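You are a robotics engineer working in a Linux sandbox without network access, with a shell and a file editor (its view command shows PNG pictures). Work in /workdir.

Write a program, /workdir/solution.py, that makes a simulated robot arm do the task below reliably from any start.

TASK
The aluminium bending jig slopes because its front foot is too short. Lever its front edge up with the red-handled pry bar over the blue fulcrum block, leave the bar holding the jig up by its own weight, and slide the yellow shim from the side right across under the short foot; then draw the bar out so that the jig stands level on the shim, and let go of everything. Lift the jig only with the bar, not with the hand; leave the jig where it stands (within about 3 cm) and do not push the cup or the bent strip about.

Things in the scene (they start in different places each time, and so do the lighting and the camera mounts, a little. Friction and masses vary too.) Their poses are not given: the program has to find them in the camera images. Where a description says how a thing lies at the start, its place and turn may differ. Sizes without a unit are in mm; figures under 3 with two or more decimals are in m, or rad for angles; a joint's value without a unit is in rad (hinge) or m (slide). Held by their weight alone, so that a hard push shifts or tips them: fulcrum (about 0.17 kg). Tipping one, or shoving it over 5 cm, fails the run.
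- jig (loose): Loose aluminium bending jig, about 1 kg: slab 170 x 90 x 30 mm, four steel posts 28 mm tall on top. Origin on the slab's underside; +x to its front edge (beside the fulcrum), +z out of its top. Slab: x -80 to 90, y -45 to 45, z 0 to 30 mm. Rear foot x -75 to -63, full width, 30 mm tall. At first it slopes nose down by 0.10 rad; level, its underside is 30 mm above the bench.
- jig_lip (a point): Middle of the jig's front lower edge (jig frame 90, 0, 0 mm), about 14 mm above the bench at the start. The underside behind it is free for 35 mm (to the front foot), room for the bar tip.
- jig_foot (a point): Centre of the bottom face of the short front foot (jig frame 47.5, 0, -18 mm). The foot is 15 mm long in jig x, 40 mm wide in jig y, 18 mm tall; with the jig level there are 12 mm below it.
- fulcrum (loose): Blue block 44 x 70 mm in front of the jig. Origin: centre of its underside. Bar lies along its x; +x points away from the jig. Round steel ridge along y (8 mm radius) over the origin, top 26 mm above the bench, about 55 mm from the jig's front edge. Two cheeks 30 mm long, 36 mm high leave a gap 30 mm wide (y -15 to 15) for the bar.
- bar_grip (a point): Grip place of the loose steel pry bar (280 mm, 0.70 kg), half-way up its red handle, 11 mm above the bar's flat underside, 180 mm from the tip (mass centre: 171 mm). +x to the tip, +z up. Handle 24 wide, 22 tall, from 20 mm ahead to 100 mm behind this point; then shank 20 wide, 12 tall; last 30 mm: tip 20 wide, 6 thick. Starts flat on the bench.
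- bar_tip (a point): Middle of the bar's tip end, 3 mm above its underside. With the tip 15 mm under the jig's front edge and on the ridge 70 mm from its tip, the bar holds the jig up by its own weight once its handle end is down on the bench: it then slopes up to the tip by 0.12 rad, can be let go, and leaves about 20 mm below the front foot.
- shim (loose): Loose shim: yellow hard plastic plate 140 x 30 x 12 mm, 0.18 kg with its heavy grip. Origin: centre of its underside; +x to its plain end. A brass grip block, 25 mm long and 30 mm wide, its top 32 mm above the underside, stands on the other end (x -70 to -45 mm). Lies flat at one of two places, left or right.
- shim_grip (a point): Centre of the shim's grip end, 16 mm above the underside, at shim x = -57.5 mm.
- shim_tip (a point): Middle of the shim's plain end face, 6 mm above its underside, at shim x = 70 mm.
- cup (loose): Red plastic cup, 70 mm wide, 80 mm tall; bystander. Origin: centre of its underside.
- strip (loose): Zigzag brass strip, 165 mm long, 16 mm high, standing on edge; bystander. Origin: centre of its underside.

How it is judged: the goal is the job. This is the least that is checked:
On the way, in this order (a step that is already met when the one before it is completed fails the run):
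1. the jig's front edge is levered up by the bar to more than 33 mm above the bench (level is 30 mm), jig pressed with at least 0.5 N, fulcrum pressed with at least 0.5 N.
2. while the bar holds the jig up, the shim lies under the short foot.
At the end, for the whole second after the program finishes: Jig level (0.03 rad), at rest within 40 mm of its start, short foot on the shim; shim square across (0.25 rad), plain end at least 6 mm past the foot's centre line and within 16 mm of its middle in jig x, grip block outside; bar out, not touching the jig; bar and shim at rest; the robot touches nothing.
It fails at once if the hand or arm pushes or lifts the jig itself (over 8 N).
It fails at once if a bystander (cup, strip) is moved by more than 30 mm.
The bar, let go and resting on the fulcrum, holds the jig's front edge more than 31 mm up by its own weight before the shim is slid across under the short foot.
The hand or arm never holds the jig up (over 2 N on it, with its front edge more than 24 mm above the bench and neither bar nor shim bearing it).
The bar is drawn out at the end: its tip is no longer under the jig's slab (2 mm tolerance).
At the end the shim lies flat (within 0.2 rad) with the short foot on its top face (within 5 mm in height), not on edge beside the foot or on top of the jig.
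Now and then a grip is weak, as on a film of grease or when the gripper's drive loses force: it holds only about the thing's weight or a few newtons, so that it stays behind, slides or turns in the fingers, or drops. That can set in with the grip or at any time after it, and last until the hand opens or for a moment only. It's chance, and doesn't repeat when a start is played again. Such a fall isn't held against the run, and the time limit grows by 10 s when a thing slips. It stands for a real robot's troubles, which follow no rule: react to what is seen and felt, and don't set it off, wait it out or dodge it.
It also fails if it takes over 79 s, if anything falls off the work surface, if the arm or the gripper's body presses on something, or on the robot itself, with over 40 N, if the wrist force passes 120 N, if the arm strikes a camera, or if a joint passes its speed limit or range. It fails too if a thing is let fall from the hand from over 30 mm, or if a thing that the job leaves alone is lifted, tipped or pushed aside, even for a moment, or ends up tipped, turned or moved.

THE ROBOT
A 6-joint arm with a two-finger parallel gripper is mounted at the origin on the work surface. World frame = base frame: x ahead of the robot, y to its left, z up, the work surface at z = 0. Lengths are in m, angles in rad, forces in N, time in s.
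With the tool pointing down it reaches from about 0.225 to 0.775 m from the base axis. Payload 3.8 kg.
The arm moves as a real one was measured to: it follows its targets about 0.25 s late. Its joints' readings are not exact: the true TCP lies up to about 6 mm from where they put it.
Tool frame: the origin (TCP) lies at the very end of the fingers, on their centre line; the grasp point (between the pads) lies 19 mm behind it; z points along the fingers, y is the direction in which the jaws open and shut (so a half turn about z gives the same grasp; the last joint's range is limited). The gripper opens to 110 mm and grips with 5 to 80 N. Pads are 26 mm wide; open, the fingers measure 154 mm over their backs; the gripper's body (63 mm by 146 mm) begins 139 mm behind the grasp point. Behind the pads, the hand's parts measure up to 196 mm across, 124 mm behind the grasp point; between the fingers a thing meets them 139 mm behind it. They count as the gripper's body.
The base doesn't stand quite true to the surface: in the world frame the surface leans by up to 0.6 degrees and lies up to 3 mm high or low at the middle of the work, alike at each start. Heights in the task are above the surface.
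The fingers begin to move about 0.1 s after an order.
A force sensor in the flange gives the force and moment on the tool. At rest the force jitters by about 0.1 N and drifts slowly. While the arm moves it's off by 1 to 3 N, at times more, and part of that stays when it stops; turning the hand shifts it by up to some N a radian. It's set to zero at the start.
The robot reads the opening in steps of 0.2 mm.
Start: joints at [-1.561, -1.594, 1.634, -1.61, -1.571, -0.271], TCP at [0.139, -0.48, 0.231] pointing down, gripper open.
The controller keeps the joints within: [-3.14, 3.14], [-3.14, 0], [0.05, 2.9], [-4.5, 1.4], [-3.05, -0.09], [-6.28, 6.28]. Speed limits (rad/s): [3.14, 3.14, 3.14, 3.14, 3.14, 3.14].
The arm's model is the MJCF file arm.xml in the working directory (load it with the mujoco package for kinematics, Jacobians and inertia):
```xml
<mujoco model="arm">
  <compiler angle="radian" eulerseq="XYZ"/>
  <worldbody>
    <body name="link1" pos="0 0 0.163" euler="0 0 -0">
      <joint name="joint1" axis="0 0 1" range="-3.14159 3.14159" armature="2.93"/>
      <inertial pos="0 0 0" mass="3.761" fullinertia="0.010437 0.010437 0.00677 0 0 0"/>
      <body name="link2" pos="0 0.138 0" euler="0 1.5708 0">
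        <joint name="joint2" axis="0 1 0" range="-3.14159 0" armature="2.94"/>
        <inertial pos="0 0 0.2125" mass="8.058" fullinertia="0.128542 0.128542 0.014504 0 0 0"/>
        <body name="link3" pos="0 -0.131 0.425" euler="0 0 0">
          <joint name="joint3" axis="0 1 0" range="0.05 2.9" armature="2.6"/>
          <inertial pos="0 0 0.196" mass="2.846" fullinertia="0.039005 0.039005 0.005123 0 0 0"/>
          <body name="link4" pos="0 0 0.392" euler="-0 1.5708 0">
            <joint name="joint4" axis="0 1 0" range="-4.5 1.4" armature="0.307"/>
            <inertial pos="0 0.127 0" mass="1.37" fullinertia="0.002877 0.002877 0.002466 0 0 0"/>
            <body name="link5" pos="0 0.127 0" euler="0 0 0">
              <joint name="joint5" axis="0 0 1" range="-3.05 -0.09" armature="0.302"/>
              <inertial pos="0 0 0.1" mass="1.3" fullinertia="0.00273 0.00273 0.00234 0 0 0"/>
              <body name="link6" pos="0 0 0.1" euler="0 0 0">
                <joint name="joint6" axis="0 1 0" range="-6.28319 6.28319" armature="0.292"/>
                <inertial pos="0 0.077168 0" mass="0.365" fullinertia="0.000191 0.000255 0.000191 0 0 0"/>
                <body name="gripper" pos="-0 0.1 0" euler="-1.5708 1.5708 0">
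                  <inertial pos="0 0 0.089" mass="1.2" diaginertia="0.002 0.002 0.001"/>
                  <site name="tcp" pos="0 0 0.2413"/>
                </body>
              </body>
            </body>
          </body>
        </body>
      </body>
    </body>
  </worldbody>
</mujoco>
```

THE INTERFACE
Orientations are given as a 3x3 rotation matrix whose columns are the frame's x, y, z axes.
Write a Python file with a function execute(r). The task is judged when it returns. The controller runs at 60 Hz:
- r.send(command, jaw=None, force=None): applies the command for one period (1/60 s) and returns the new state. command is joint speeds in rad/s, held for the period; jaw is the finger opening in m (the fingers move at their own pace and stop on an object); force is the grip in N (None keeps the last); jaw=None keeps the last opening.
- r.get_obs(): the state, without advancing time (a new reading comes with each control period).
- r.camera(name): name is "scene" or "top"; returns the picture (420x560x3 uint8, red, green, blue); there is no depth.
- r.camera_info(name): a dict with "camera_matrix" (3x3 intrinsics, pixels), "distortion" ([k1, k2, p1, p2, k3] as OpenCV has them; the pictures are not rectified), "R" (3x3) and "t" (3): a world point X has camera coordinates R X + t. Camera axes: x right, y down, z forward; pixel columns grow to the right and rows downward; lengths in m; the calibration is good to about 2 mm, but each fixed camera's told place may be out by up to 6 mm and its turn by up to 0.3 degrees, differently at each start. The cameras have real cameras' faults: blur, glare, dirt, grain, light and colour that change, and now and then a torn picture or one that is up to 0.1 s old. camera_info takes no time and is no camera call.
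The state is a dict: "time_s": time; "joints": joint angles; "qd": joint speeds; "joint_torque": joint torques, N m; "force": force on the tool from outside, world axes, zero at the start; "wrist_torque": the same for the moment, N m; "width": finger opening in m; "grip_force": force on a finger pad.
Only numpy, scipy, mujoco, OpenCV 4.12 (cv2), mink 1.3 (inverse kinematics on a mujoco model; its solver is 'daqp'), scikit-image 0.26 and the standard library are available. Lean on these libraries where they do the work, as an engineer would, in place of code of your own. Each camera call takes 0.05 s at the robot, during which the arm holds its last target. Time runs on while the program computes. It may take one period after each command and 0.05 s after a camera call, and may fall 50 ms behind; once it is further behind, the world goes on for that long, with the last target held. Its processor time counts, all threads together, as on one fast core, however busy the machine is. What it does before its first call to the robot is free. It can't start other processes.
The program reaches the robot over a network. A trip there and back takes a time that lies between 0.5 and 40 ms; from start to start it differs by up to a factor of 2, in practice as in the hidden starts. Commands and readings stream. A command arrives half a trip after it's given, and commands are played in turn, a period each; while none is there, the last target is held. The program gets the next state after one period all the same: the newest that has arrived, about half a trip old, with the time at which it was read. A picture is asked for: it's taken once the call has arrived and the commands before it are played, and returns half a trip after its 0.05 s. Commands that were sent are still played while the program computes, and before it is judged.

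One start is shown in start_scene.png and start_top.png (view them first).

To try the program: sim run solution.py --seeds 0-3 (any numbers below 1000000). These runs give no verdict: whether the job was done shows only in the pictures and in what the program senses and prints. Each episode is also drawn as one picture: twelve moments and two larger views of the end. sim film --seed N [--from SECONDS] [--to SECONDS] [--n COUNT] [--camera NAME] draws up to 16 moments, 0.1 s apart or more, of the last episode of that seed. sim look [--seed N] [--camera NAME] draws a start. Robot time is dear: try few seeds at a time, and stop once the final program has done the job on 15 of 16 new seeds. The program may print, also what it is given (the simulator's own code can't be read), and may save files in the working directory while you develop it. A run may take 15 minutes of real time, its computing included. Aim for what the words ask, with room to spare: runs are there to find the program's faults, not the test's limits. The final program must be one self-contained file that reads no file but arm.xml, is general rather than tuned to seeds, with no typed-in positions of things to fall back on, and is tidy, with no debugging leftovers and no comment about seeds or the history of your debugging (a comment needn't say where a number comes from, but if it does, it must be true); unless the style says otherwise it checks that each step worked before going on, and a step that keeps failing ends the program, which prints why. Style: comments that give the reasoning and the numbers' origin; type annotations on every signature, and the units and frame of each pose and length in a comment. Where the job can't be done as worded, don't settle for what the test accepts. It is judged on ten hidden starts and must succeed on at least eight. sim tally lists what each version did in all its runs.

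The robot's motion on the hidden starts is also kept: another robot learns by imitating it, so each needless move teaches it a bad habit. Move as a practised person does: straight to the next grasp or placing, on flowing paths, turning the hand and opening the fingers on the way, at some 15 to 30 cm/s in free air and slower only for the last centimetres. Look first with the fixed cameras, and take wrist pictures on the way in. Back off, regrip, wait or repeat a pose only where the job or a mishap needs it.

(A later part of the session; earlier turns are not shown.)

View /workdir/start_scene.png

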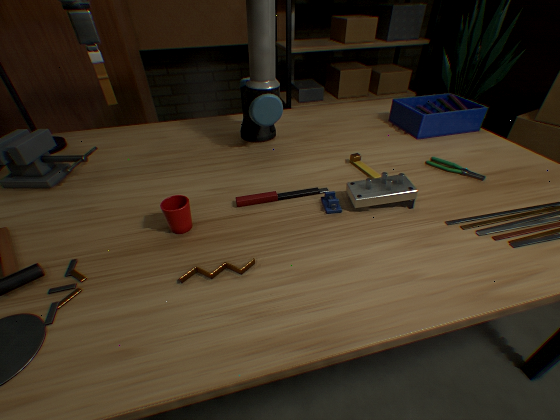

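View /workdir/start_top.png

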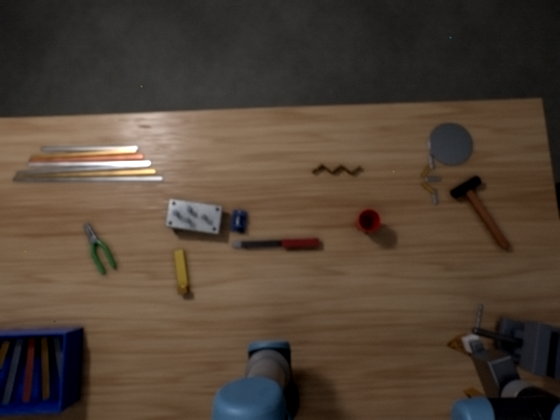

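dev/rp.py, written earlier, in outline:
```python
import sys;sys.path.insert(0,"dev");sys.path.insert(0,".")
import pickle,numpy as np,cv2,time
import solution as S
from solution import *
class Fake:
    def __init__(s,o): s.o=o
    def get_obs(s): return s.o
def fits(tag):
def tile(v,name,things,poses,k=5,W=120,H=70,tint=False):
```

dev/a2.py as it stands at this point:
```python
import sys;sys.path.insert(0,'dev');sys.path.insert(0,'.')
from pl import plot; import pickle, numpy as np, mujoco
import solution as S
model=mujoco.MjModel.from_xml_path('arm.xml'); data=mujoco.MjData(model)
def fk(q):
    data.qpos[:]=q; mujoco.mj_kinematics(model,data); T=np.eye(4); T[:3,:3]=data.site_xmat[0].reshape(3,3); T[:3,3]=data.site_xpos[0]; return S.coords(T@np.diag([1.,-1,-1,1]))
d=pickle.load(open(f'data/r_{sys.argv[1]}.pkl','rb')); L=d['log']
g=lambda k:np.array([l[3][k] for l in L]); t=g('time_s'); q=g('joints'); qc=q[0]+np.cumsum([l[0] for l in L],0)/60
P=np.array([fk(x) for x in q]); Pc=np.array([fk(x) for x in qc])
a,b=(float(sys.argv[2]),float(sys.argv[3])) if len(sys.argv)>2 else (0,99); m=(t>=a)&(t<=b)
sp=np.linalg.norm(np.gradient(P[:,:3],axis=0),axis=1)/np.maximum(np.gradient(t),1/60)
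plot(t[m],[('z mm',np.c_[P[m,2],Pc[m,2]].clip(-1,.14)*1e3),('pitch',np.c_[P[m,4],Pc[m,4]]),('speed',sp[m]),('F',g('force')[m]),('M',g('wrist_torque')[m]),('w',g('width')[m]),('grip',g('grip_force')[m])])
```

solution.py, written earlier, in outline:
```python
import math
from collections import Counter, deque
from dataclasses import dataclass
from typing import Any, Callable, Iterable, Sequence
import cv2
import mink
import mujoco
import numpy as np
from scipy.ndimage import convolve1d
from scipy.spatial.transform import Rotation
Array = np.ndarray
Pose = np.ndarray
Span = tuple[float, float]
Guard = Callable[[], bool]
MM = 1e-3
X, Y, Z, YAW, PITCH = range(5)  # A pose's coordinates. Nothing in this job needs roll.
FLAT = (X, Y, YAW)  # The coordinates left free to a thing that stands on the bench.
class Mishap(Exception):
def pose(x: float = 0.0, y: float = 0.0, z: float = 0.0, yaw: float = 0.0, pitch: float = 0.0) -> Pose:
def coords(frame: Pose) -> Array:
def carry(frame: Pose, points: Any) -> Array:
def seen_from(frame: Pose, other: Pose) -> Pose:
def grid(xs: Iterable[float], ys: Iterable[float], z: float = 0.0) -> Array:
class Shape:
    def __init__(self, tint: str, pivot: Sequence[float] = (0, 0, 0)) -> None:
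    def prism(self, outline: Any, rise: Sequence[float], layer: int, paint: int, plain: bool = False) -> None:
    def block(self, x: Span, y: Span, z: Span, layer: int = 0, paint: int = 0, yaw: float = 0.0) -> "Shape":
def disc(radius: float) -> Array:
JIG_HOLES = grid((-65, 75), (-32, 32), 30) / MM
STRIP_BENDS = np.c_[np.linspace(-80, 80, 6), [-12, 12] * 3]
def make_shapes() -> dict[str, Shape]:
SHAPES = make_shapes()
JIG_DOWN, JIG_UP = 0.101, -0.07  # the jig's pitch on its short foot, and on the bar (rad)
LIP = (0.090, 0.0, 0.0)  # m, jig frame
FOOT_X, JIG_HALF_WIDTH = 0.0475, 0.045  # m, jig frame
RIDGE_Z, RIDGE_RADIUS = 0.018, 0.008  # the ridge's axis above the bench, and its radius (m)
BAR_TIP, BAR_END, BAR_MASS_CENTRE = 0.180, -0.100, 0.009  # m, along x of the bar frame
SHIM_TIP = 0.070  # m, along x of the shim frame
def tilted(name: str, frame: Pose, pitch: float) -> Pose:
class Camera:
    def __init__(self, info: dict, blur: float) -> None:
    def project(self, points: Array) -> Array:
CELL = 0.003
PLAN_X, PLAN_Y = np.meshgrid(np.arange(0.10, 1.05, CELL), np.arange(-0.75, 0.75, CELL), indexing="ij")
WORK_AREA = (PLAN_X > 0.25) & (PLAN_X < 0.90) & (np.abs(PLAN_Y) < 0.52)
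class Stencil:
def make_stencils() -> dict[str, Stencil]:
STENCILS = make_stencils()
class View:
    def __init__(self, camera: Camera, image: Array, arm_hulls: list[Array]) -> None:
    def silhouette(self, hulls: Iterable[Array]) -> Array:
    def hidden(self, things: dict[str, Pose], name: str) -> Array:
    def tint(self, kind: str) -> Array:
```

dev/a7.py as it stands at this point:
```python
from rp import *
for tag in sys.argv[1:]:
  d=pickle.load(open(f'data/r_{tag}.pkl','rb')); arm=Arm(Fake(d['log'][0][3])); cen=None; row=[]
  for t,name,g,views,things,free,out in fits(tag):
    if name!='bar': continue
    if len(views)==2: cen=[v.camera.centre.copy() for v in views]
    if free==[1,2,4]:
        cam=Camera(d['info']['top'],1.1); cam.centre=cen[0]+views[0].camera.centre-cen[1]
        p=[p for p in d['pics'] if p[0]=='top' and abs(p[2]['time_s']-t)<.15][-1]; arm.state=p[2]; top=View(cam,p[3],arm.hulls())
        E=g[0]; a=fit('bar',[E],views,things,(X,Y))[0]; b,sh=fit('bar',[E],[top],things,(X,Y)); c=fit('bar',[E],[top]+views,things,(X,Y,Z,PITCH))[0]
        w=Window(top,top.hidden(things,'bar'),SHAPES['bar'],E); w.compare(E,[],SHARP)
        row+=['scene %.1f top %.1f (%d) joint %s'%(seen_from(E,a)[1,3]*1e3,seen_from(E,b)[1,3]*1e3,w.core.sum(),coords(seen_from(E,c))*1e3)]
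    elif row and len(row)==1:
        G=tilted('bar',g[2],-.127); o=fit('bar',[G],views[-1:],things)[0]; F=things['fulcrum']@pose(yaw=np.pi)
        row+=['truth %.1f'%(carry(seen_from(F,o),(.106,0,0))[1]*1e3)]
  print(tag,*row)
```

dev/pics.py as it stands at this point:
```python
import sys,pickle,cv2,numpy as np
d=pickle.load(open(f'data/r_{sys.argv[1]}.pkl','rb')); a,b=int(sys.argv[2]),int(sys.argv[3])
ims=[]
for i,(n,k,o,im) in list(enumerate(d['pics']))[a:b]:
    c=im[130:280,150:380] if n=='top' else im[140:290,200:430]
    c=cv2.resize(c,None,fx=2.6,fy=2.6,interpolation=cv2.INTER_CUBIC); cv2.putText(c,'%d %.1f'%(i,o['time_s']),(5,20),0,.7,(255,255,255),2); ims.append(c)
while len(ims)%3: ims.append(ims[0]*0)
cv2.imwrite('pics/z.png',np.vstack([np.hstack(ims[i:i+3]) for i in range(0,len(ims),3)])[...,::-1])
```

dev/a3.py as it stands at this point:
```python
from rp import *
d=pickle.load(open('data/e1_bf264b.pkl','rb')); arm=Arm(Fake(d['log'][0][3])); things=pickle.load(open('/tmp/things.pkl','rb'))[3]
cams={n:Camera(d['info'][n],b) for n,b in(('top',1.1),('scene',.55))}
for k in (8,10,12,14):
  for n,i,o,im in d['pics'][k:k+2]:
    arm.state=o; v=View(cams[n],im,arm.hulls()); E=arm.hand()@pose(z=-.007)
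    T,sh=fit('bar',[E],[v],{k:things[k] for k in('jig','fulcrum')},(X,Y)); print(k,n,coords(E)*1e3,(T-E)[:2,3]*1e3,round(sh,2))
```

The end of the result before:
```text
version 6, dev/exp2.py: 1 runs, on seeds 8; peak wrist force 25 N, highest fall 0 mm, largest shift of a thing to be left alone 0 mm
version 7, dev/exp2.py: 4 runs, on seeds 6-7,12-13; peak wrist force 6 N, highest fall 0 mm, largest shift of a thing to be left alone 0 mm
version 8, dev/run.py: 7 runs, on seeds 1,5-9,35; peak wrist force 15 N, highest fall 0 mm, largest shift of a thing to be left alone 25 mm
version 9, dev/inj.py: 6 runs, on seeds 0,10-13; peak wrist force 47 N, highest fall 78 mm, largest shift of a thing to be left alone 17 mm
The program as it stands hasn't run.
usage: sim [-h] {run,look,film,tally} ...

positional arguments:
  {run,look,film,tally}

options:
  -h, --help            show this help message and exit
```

```bash
cd /workdir && ls -lt data/r_* ; cat > dev/cmp.py <<'E'
import sys,pickle,cv2,numpy as np
rows=[]
for tag in sys.argv[1:]:
    d=pickle.load(open(f'data/r_{tag}.pkl','rb')); P=[p for p in d['pics'] if p[0]=='scene']
    a,b=P[0][3],P[-1][3]; m=[p for p in P if p[2]['time_s']>8][0][3]
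    def c(im): return cv2.resize(im[160:330,150:400],None,fx=2.4,fy=2.4,interpolation=cv2.INTER_CUBIC)
    g=lambda im:(lambda x:(x*140/np.median(x)).clip(0,255).astype(np.uint8))(cv2.cvtColor(c(im),cv2.COLOR_RGB2GRAY).astype(float))
    o=np.dstack([g(a),g(b),g(b)]); cv2.putText(o,tag,(5,20),0,.7,(255,255,0),2)
    rows.append(np.hstack([c(a),c(b),o]))
cv2.imwrite('pics/z.png',np.vstack(rows)[...,::-1])
E
python dev/cmp.py 9c64a5 45a200
```

View /workdir/pics/z.png

```text
-rw-r--r-- 1 agent agent 14238556 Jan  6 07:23 data/r_45a200.pkl
-rw-r--r-- 1 agent agent 11372113 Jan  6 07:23 data/r_9c64a5.pkl
-rw-r--r-- 1 agent agent 27651637 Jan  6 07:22 data/r_69f322.pkl
-rw-r--r-- 1 agent agent 15708316 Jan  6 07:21 data/r_b683f4.pkl
-rw-r--r-- 1 agent agent 11327705 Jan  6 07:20 data/r_26cd9a.pkl
-rw-r--r-- 1 agent agent 17944594 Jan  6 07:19 data/r_708482.pkl
-rw-r--r-- 1 agent agent 18725517 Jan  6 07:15 data/r_5c0038.pkl
-rw-r--r-- 1 agent agent 12046446 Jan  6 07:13 data/r_520dab.pkl
-rw-r--r-- 1 agent agent 13556786 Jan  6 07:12 data/r_7a47e9.pkl
-rw-r--r-- 1 agent agent 12040590 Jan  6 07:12 data/r_3666d0.pkl
-rw-r--r-- 1 agent agent 12062550 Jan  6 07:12 data/r_5fbd32.pkl
-rw-r--r-- 1 agent agent 12037174 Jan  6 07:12 data/r_ce89c4.pkl
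-rw-r--r-- 1 agent agent 10675482 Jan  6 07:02 data/r_cd37e1.pkl
-rw-r--r-- 1 agent agent 13490137 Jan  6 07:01 data/r_d77c31.pkl
-rw-r--r-- 1 agent agent 10619850 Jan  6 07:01 data/r_bf264b.pkl
```

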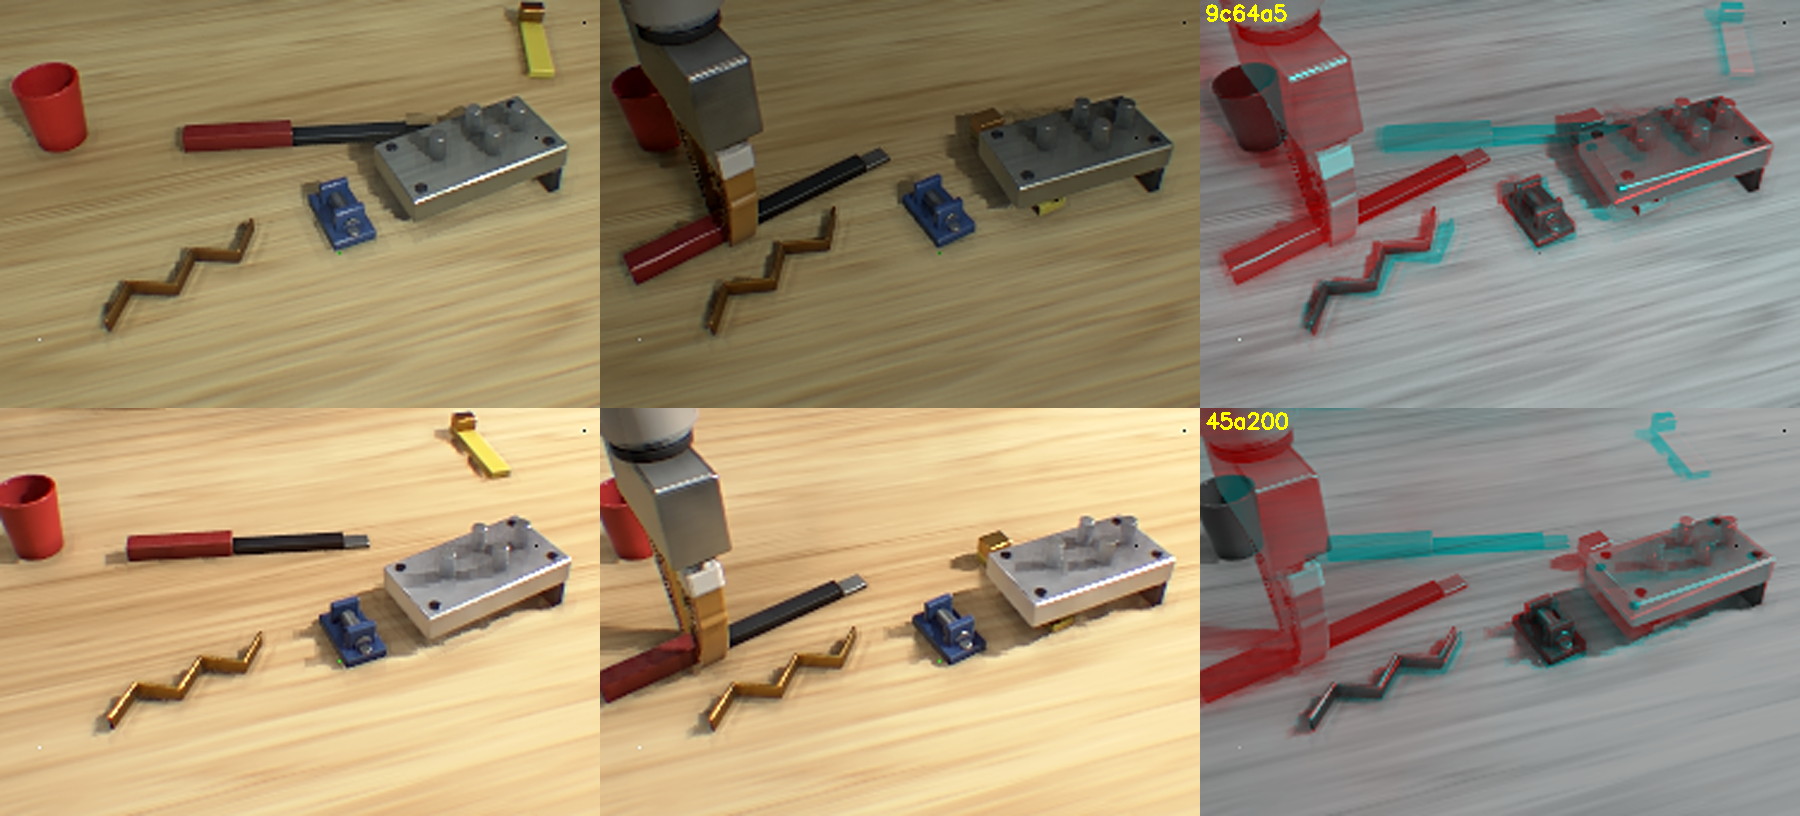

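```bash
cd /workdir && python dev/cmp.py 520dab 7a47e9 3666d0 5fbd32 ce89c4 && python -c "
import cv2;a=cv2.imread('pics/z.png');cv2.imwrite('pics/z2.png',cv2.resize(a,None,fx=.8,fy=.8,interpolation=cv2.INTER_AREA))"; sim film --seed 1 --from 10 --to 25 --n 16 --camera scene
```

View /workdir/pics/z2.png

```text
picture: /workdir/pics/part_0_1.png
```

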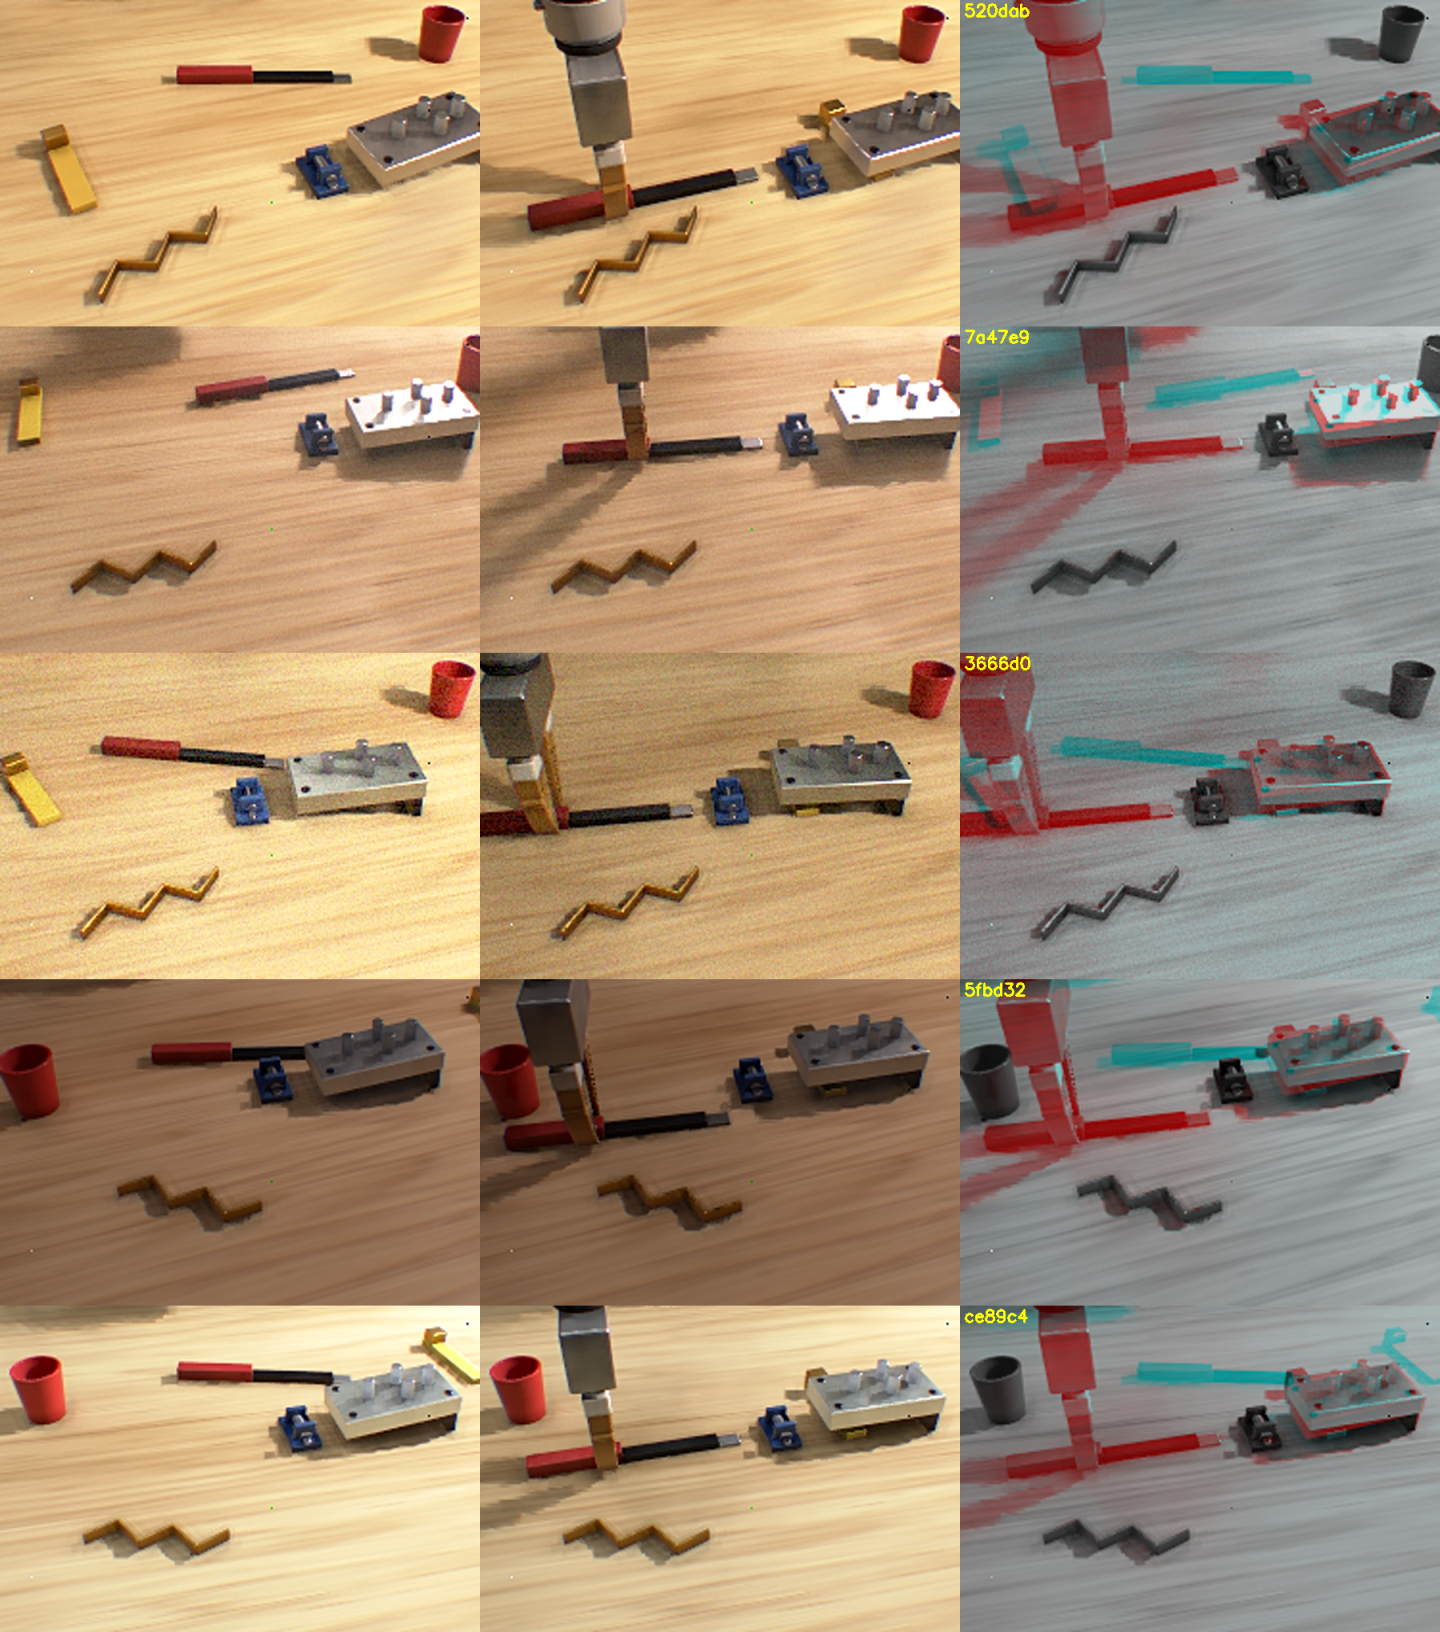

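```bash
cd /workdir && cat > dev/a8.py <<'E'
import sys;sys.path.insert(0,'dev');sys.path.insert(0,'.')
from rp import *
d=pickle.load(open(f'data/r_{sys.argv[1]}.pkl','rb'))
ims=[]
n=[n for n in d['notes'] if n[0]=='fit' and n[3]=='bar' and n[1]>0][-1]
things=n[5]; cams={'top':Camera(d['info']['top'],1),'scene':Camera(d['info']['scene'],1)}
cams['top'].centre,cams['scene'].centre=n[7][0][0],n[7][1][0]
arm=Arm(Fake(d['log'][0][3]))
for cn,k,o,im in d['pics'][2:]:
    if cn!='scene' or (k==0 and ims): continue
    arm.state=o; c=cams[cn]; p=c.project(carry(things['strip'],[(0,0,0)]))[0]; W,H,K=120,90,5; o0=(p-[W/2,H*.6]).astype(int)
    t=cv2.resize(im[o0[1]:o0[1]+H,o0[0]:o0[0]+W],None,fx=K,fy=K,interpolation=cv2.INTER_CUBIC); t=(t*(170/np.median(t[...,0]))).clip(0,255).astype(np.uint8)
    for q in c.project(carry(things['strip'],np.c_[STRIP_BENDS,np.zeros(6)]*MM)): cv2.circle(t,tuple(((q-o0+.5)*K).astype(int).tolist()),3,(0,255,0),-1)
    for q in c.project(carry(arm.hand(),finger_points(o['width']))): cv2.circle(t,tuple(((q-o0+.5)*K).astype(int).tolist()),2,(0,255,255),-1)
    cv2.putText(t,'%.1f w%.0f'%(o['time_s'],o['width']*1e3),(5,20),0,.7,(255,255,255),2); ims.append(t)
sheet(ims)
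E
python dev/a8.py 9c64a5
```

View /workdir/pics/z.png

View /workdir/pics/part_0_1.png

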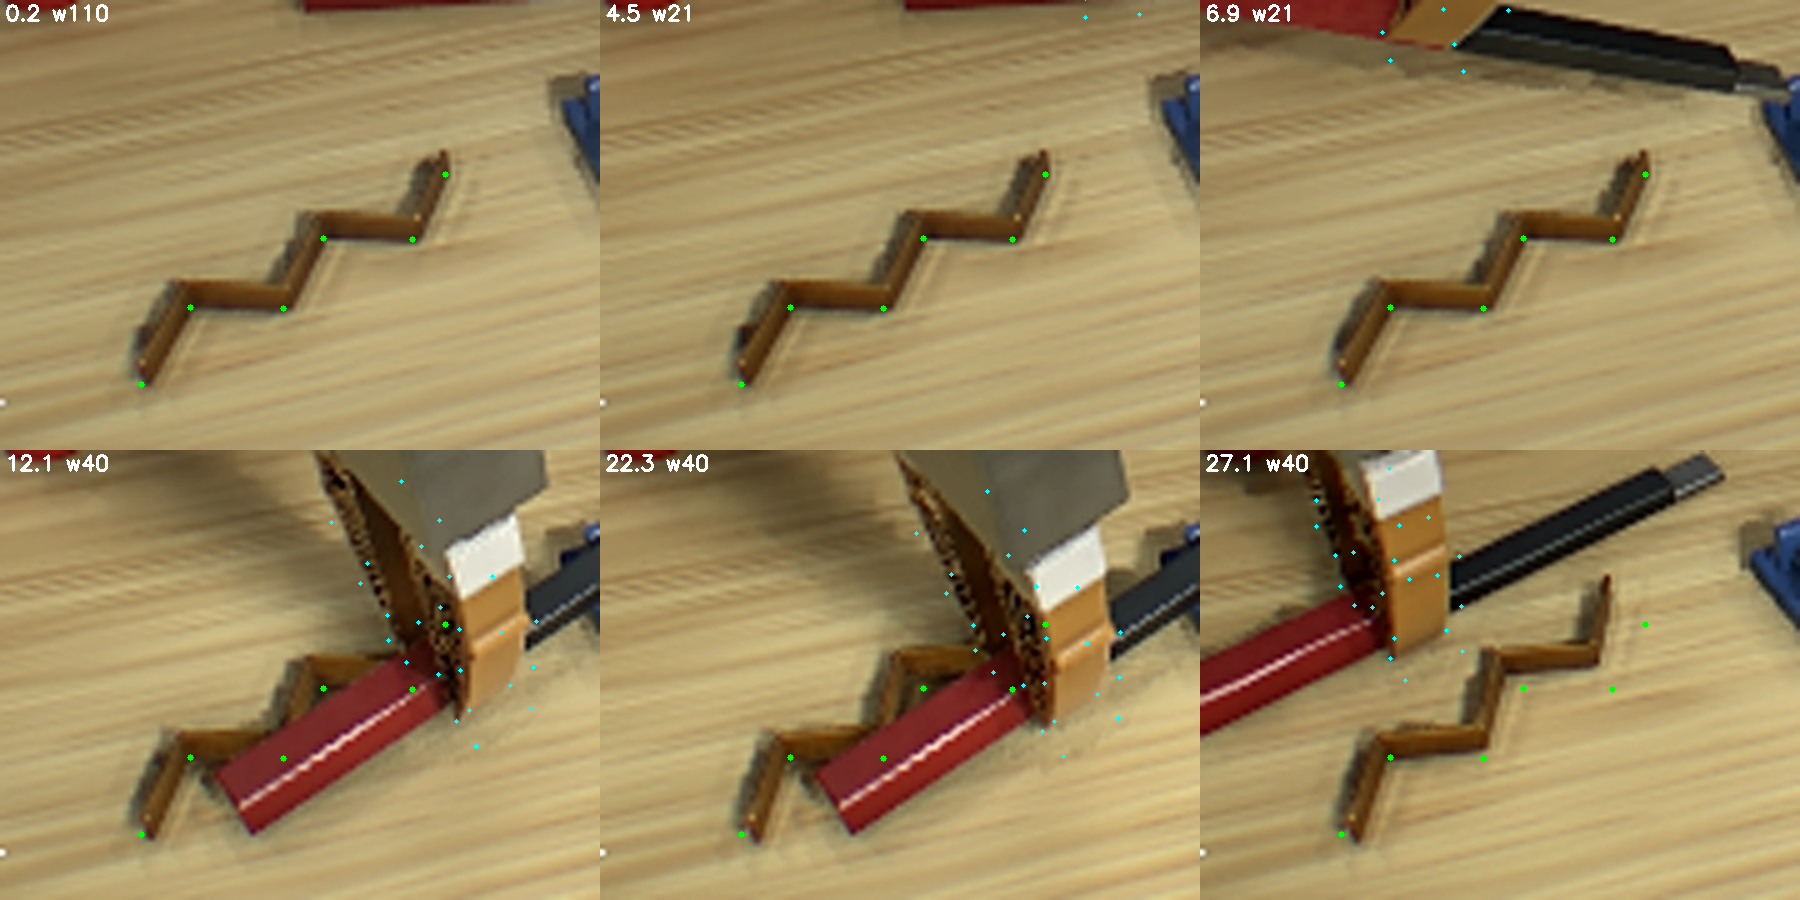

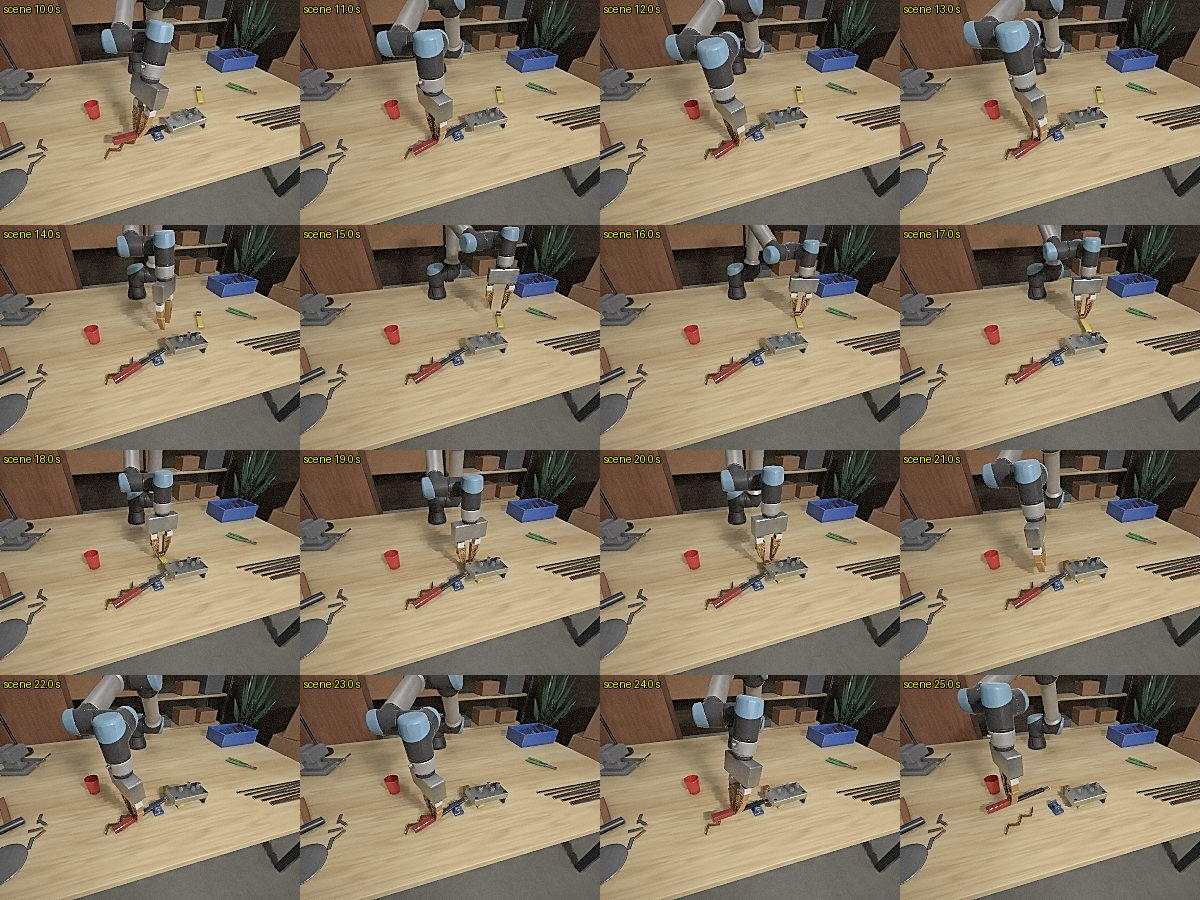

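```bash
cd /workdir && cat > dev/a9.py <<'E'
import sys;sys.path.insert(0,'dev');sys.path.insert(0,'.')
import pickle,numpy as np,cv2
from solution import *
A=pickle.load(open('/tmp/things.pkl','rb')); ims=[]
for s in (1,35,45,9,14,17):
    T=A[s]; sw,room,pts=choose_swing(T); B=T['fulcrum']; im=np.full((300,900,3),255,np.uint8)
    def px(P): q=carry(np.linalg.inv(B),P); return np.c_[q[:,0]*3000+100,150-q[:,1]*3000*.999+60*np.sign(-sw)*0].astype(np.int32)
    for n in 'strip','fulcrum','shim':
        for _,_,cs,_ in SHAPES[n].solids: cv2.polylines(im,[cv2.convexHull(px(carry(T[n],SHAPES[n].corners[cs])))],True,(0,120,0),1)
    for p,z in zip(px(pts),pts[:,2]):
        if z<.03: cv2.circle(im,tuple(p.tolist()),2,(255,0,0) if z<.016 else (0,0,255),-1)
    cv2.putText(im,'%d %.2f %.1f'%(s,sw,room*1e3),(5,20),0,.7,(0,0,0),2); ims.append(im)
cv2.imwrite('pics/z2.png',np.vstack([np.hstack(ims[i:i+2]) for i in (0,2,4)])[...,::-1])
E
sed -i 's/np.full((300,900,3)/np.full((440,900,3)/; s/150-q/220-q/' dev/a9.py; python dev/a9.py; python dev/a2.py cd37e1; cp pics/p.png pics/p1.png; python dev/a2.py 9c64a5 8 13
```

View /workdir/pics/z2.png

View /workdir/pics/p1.png

View /workdir/pics/p.png

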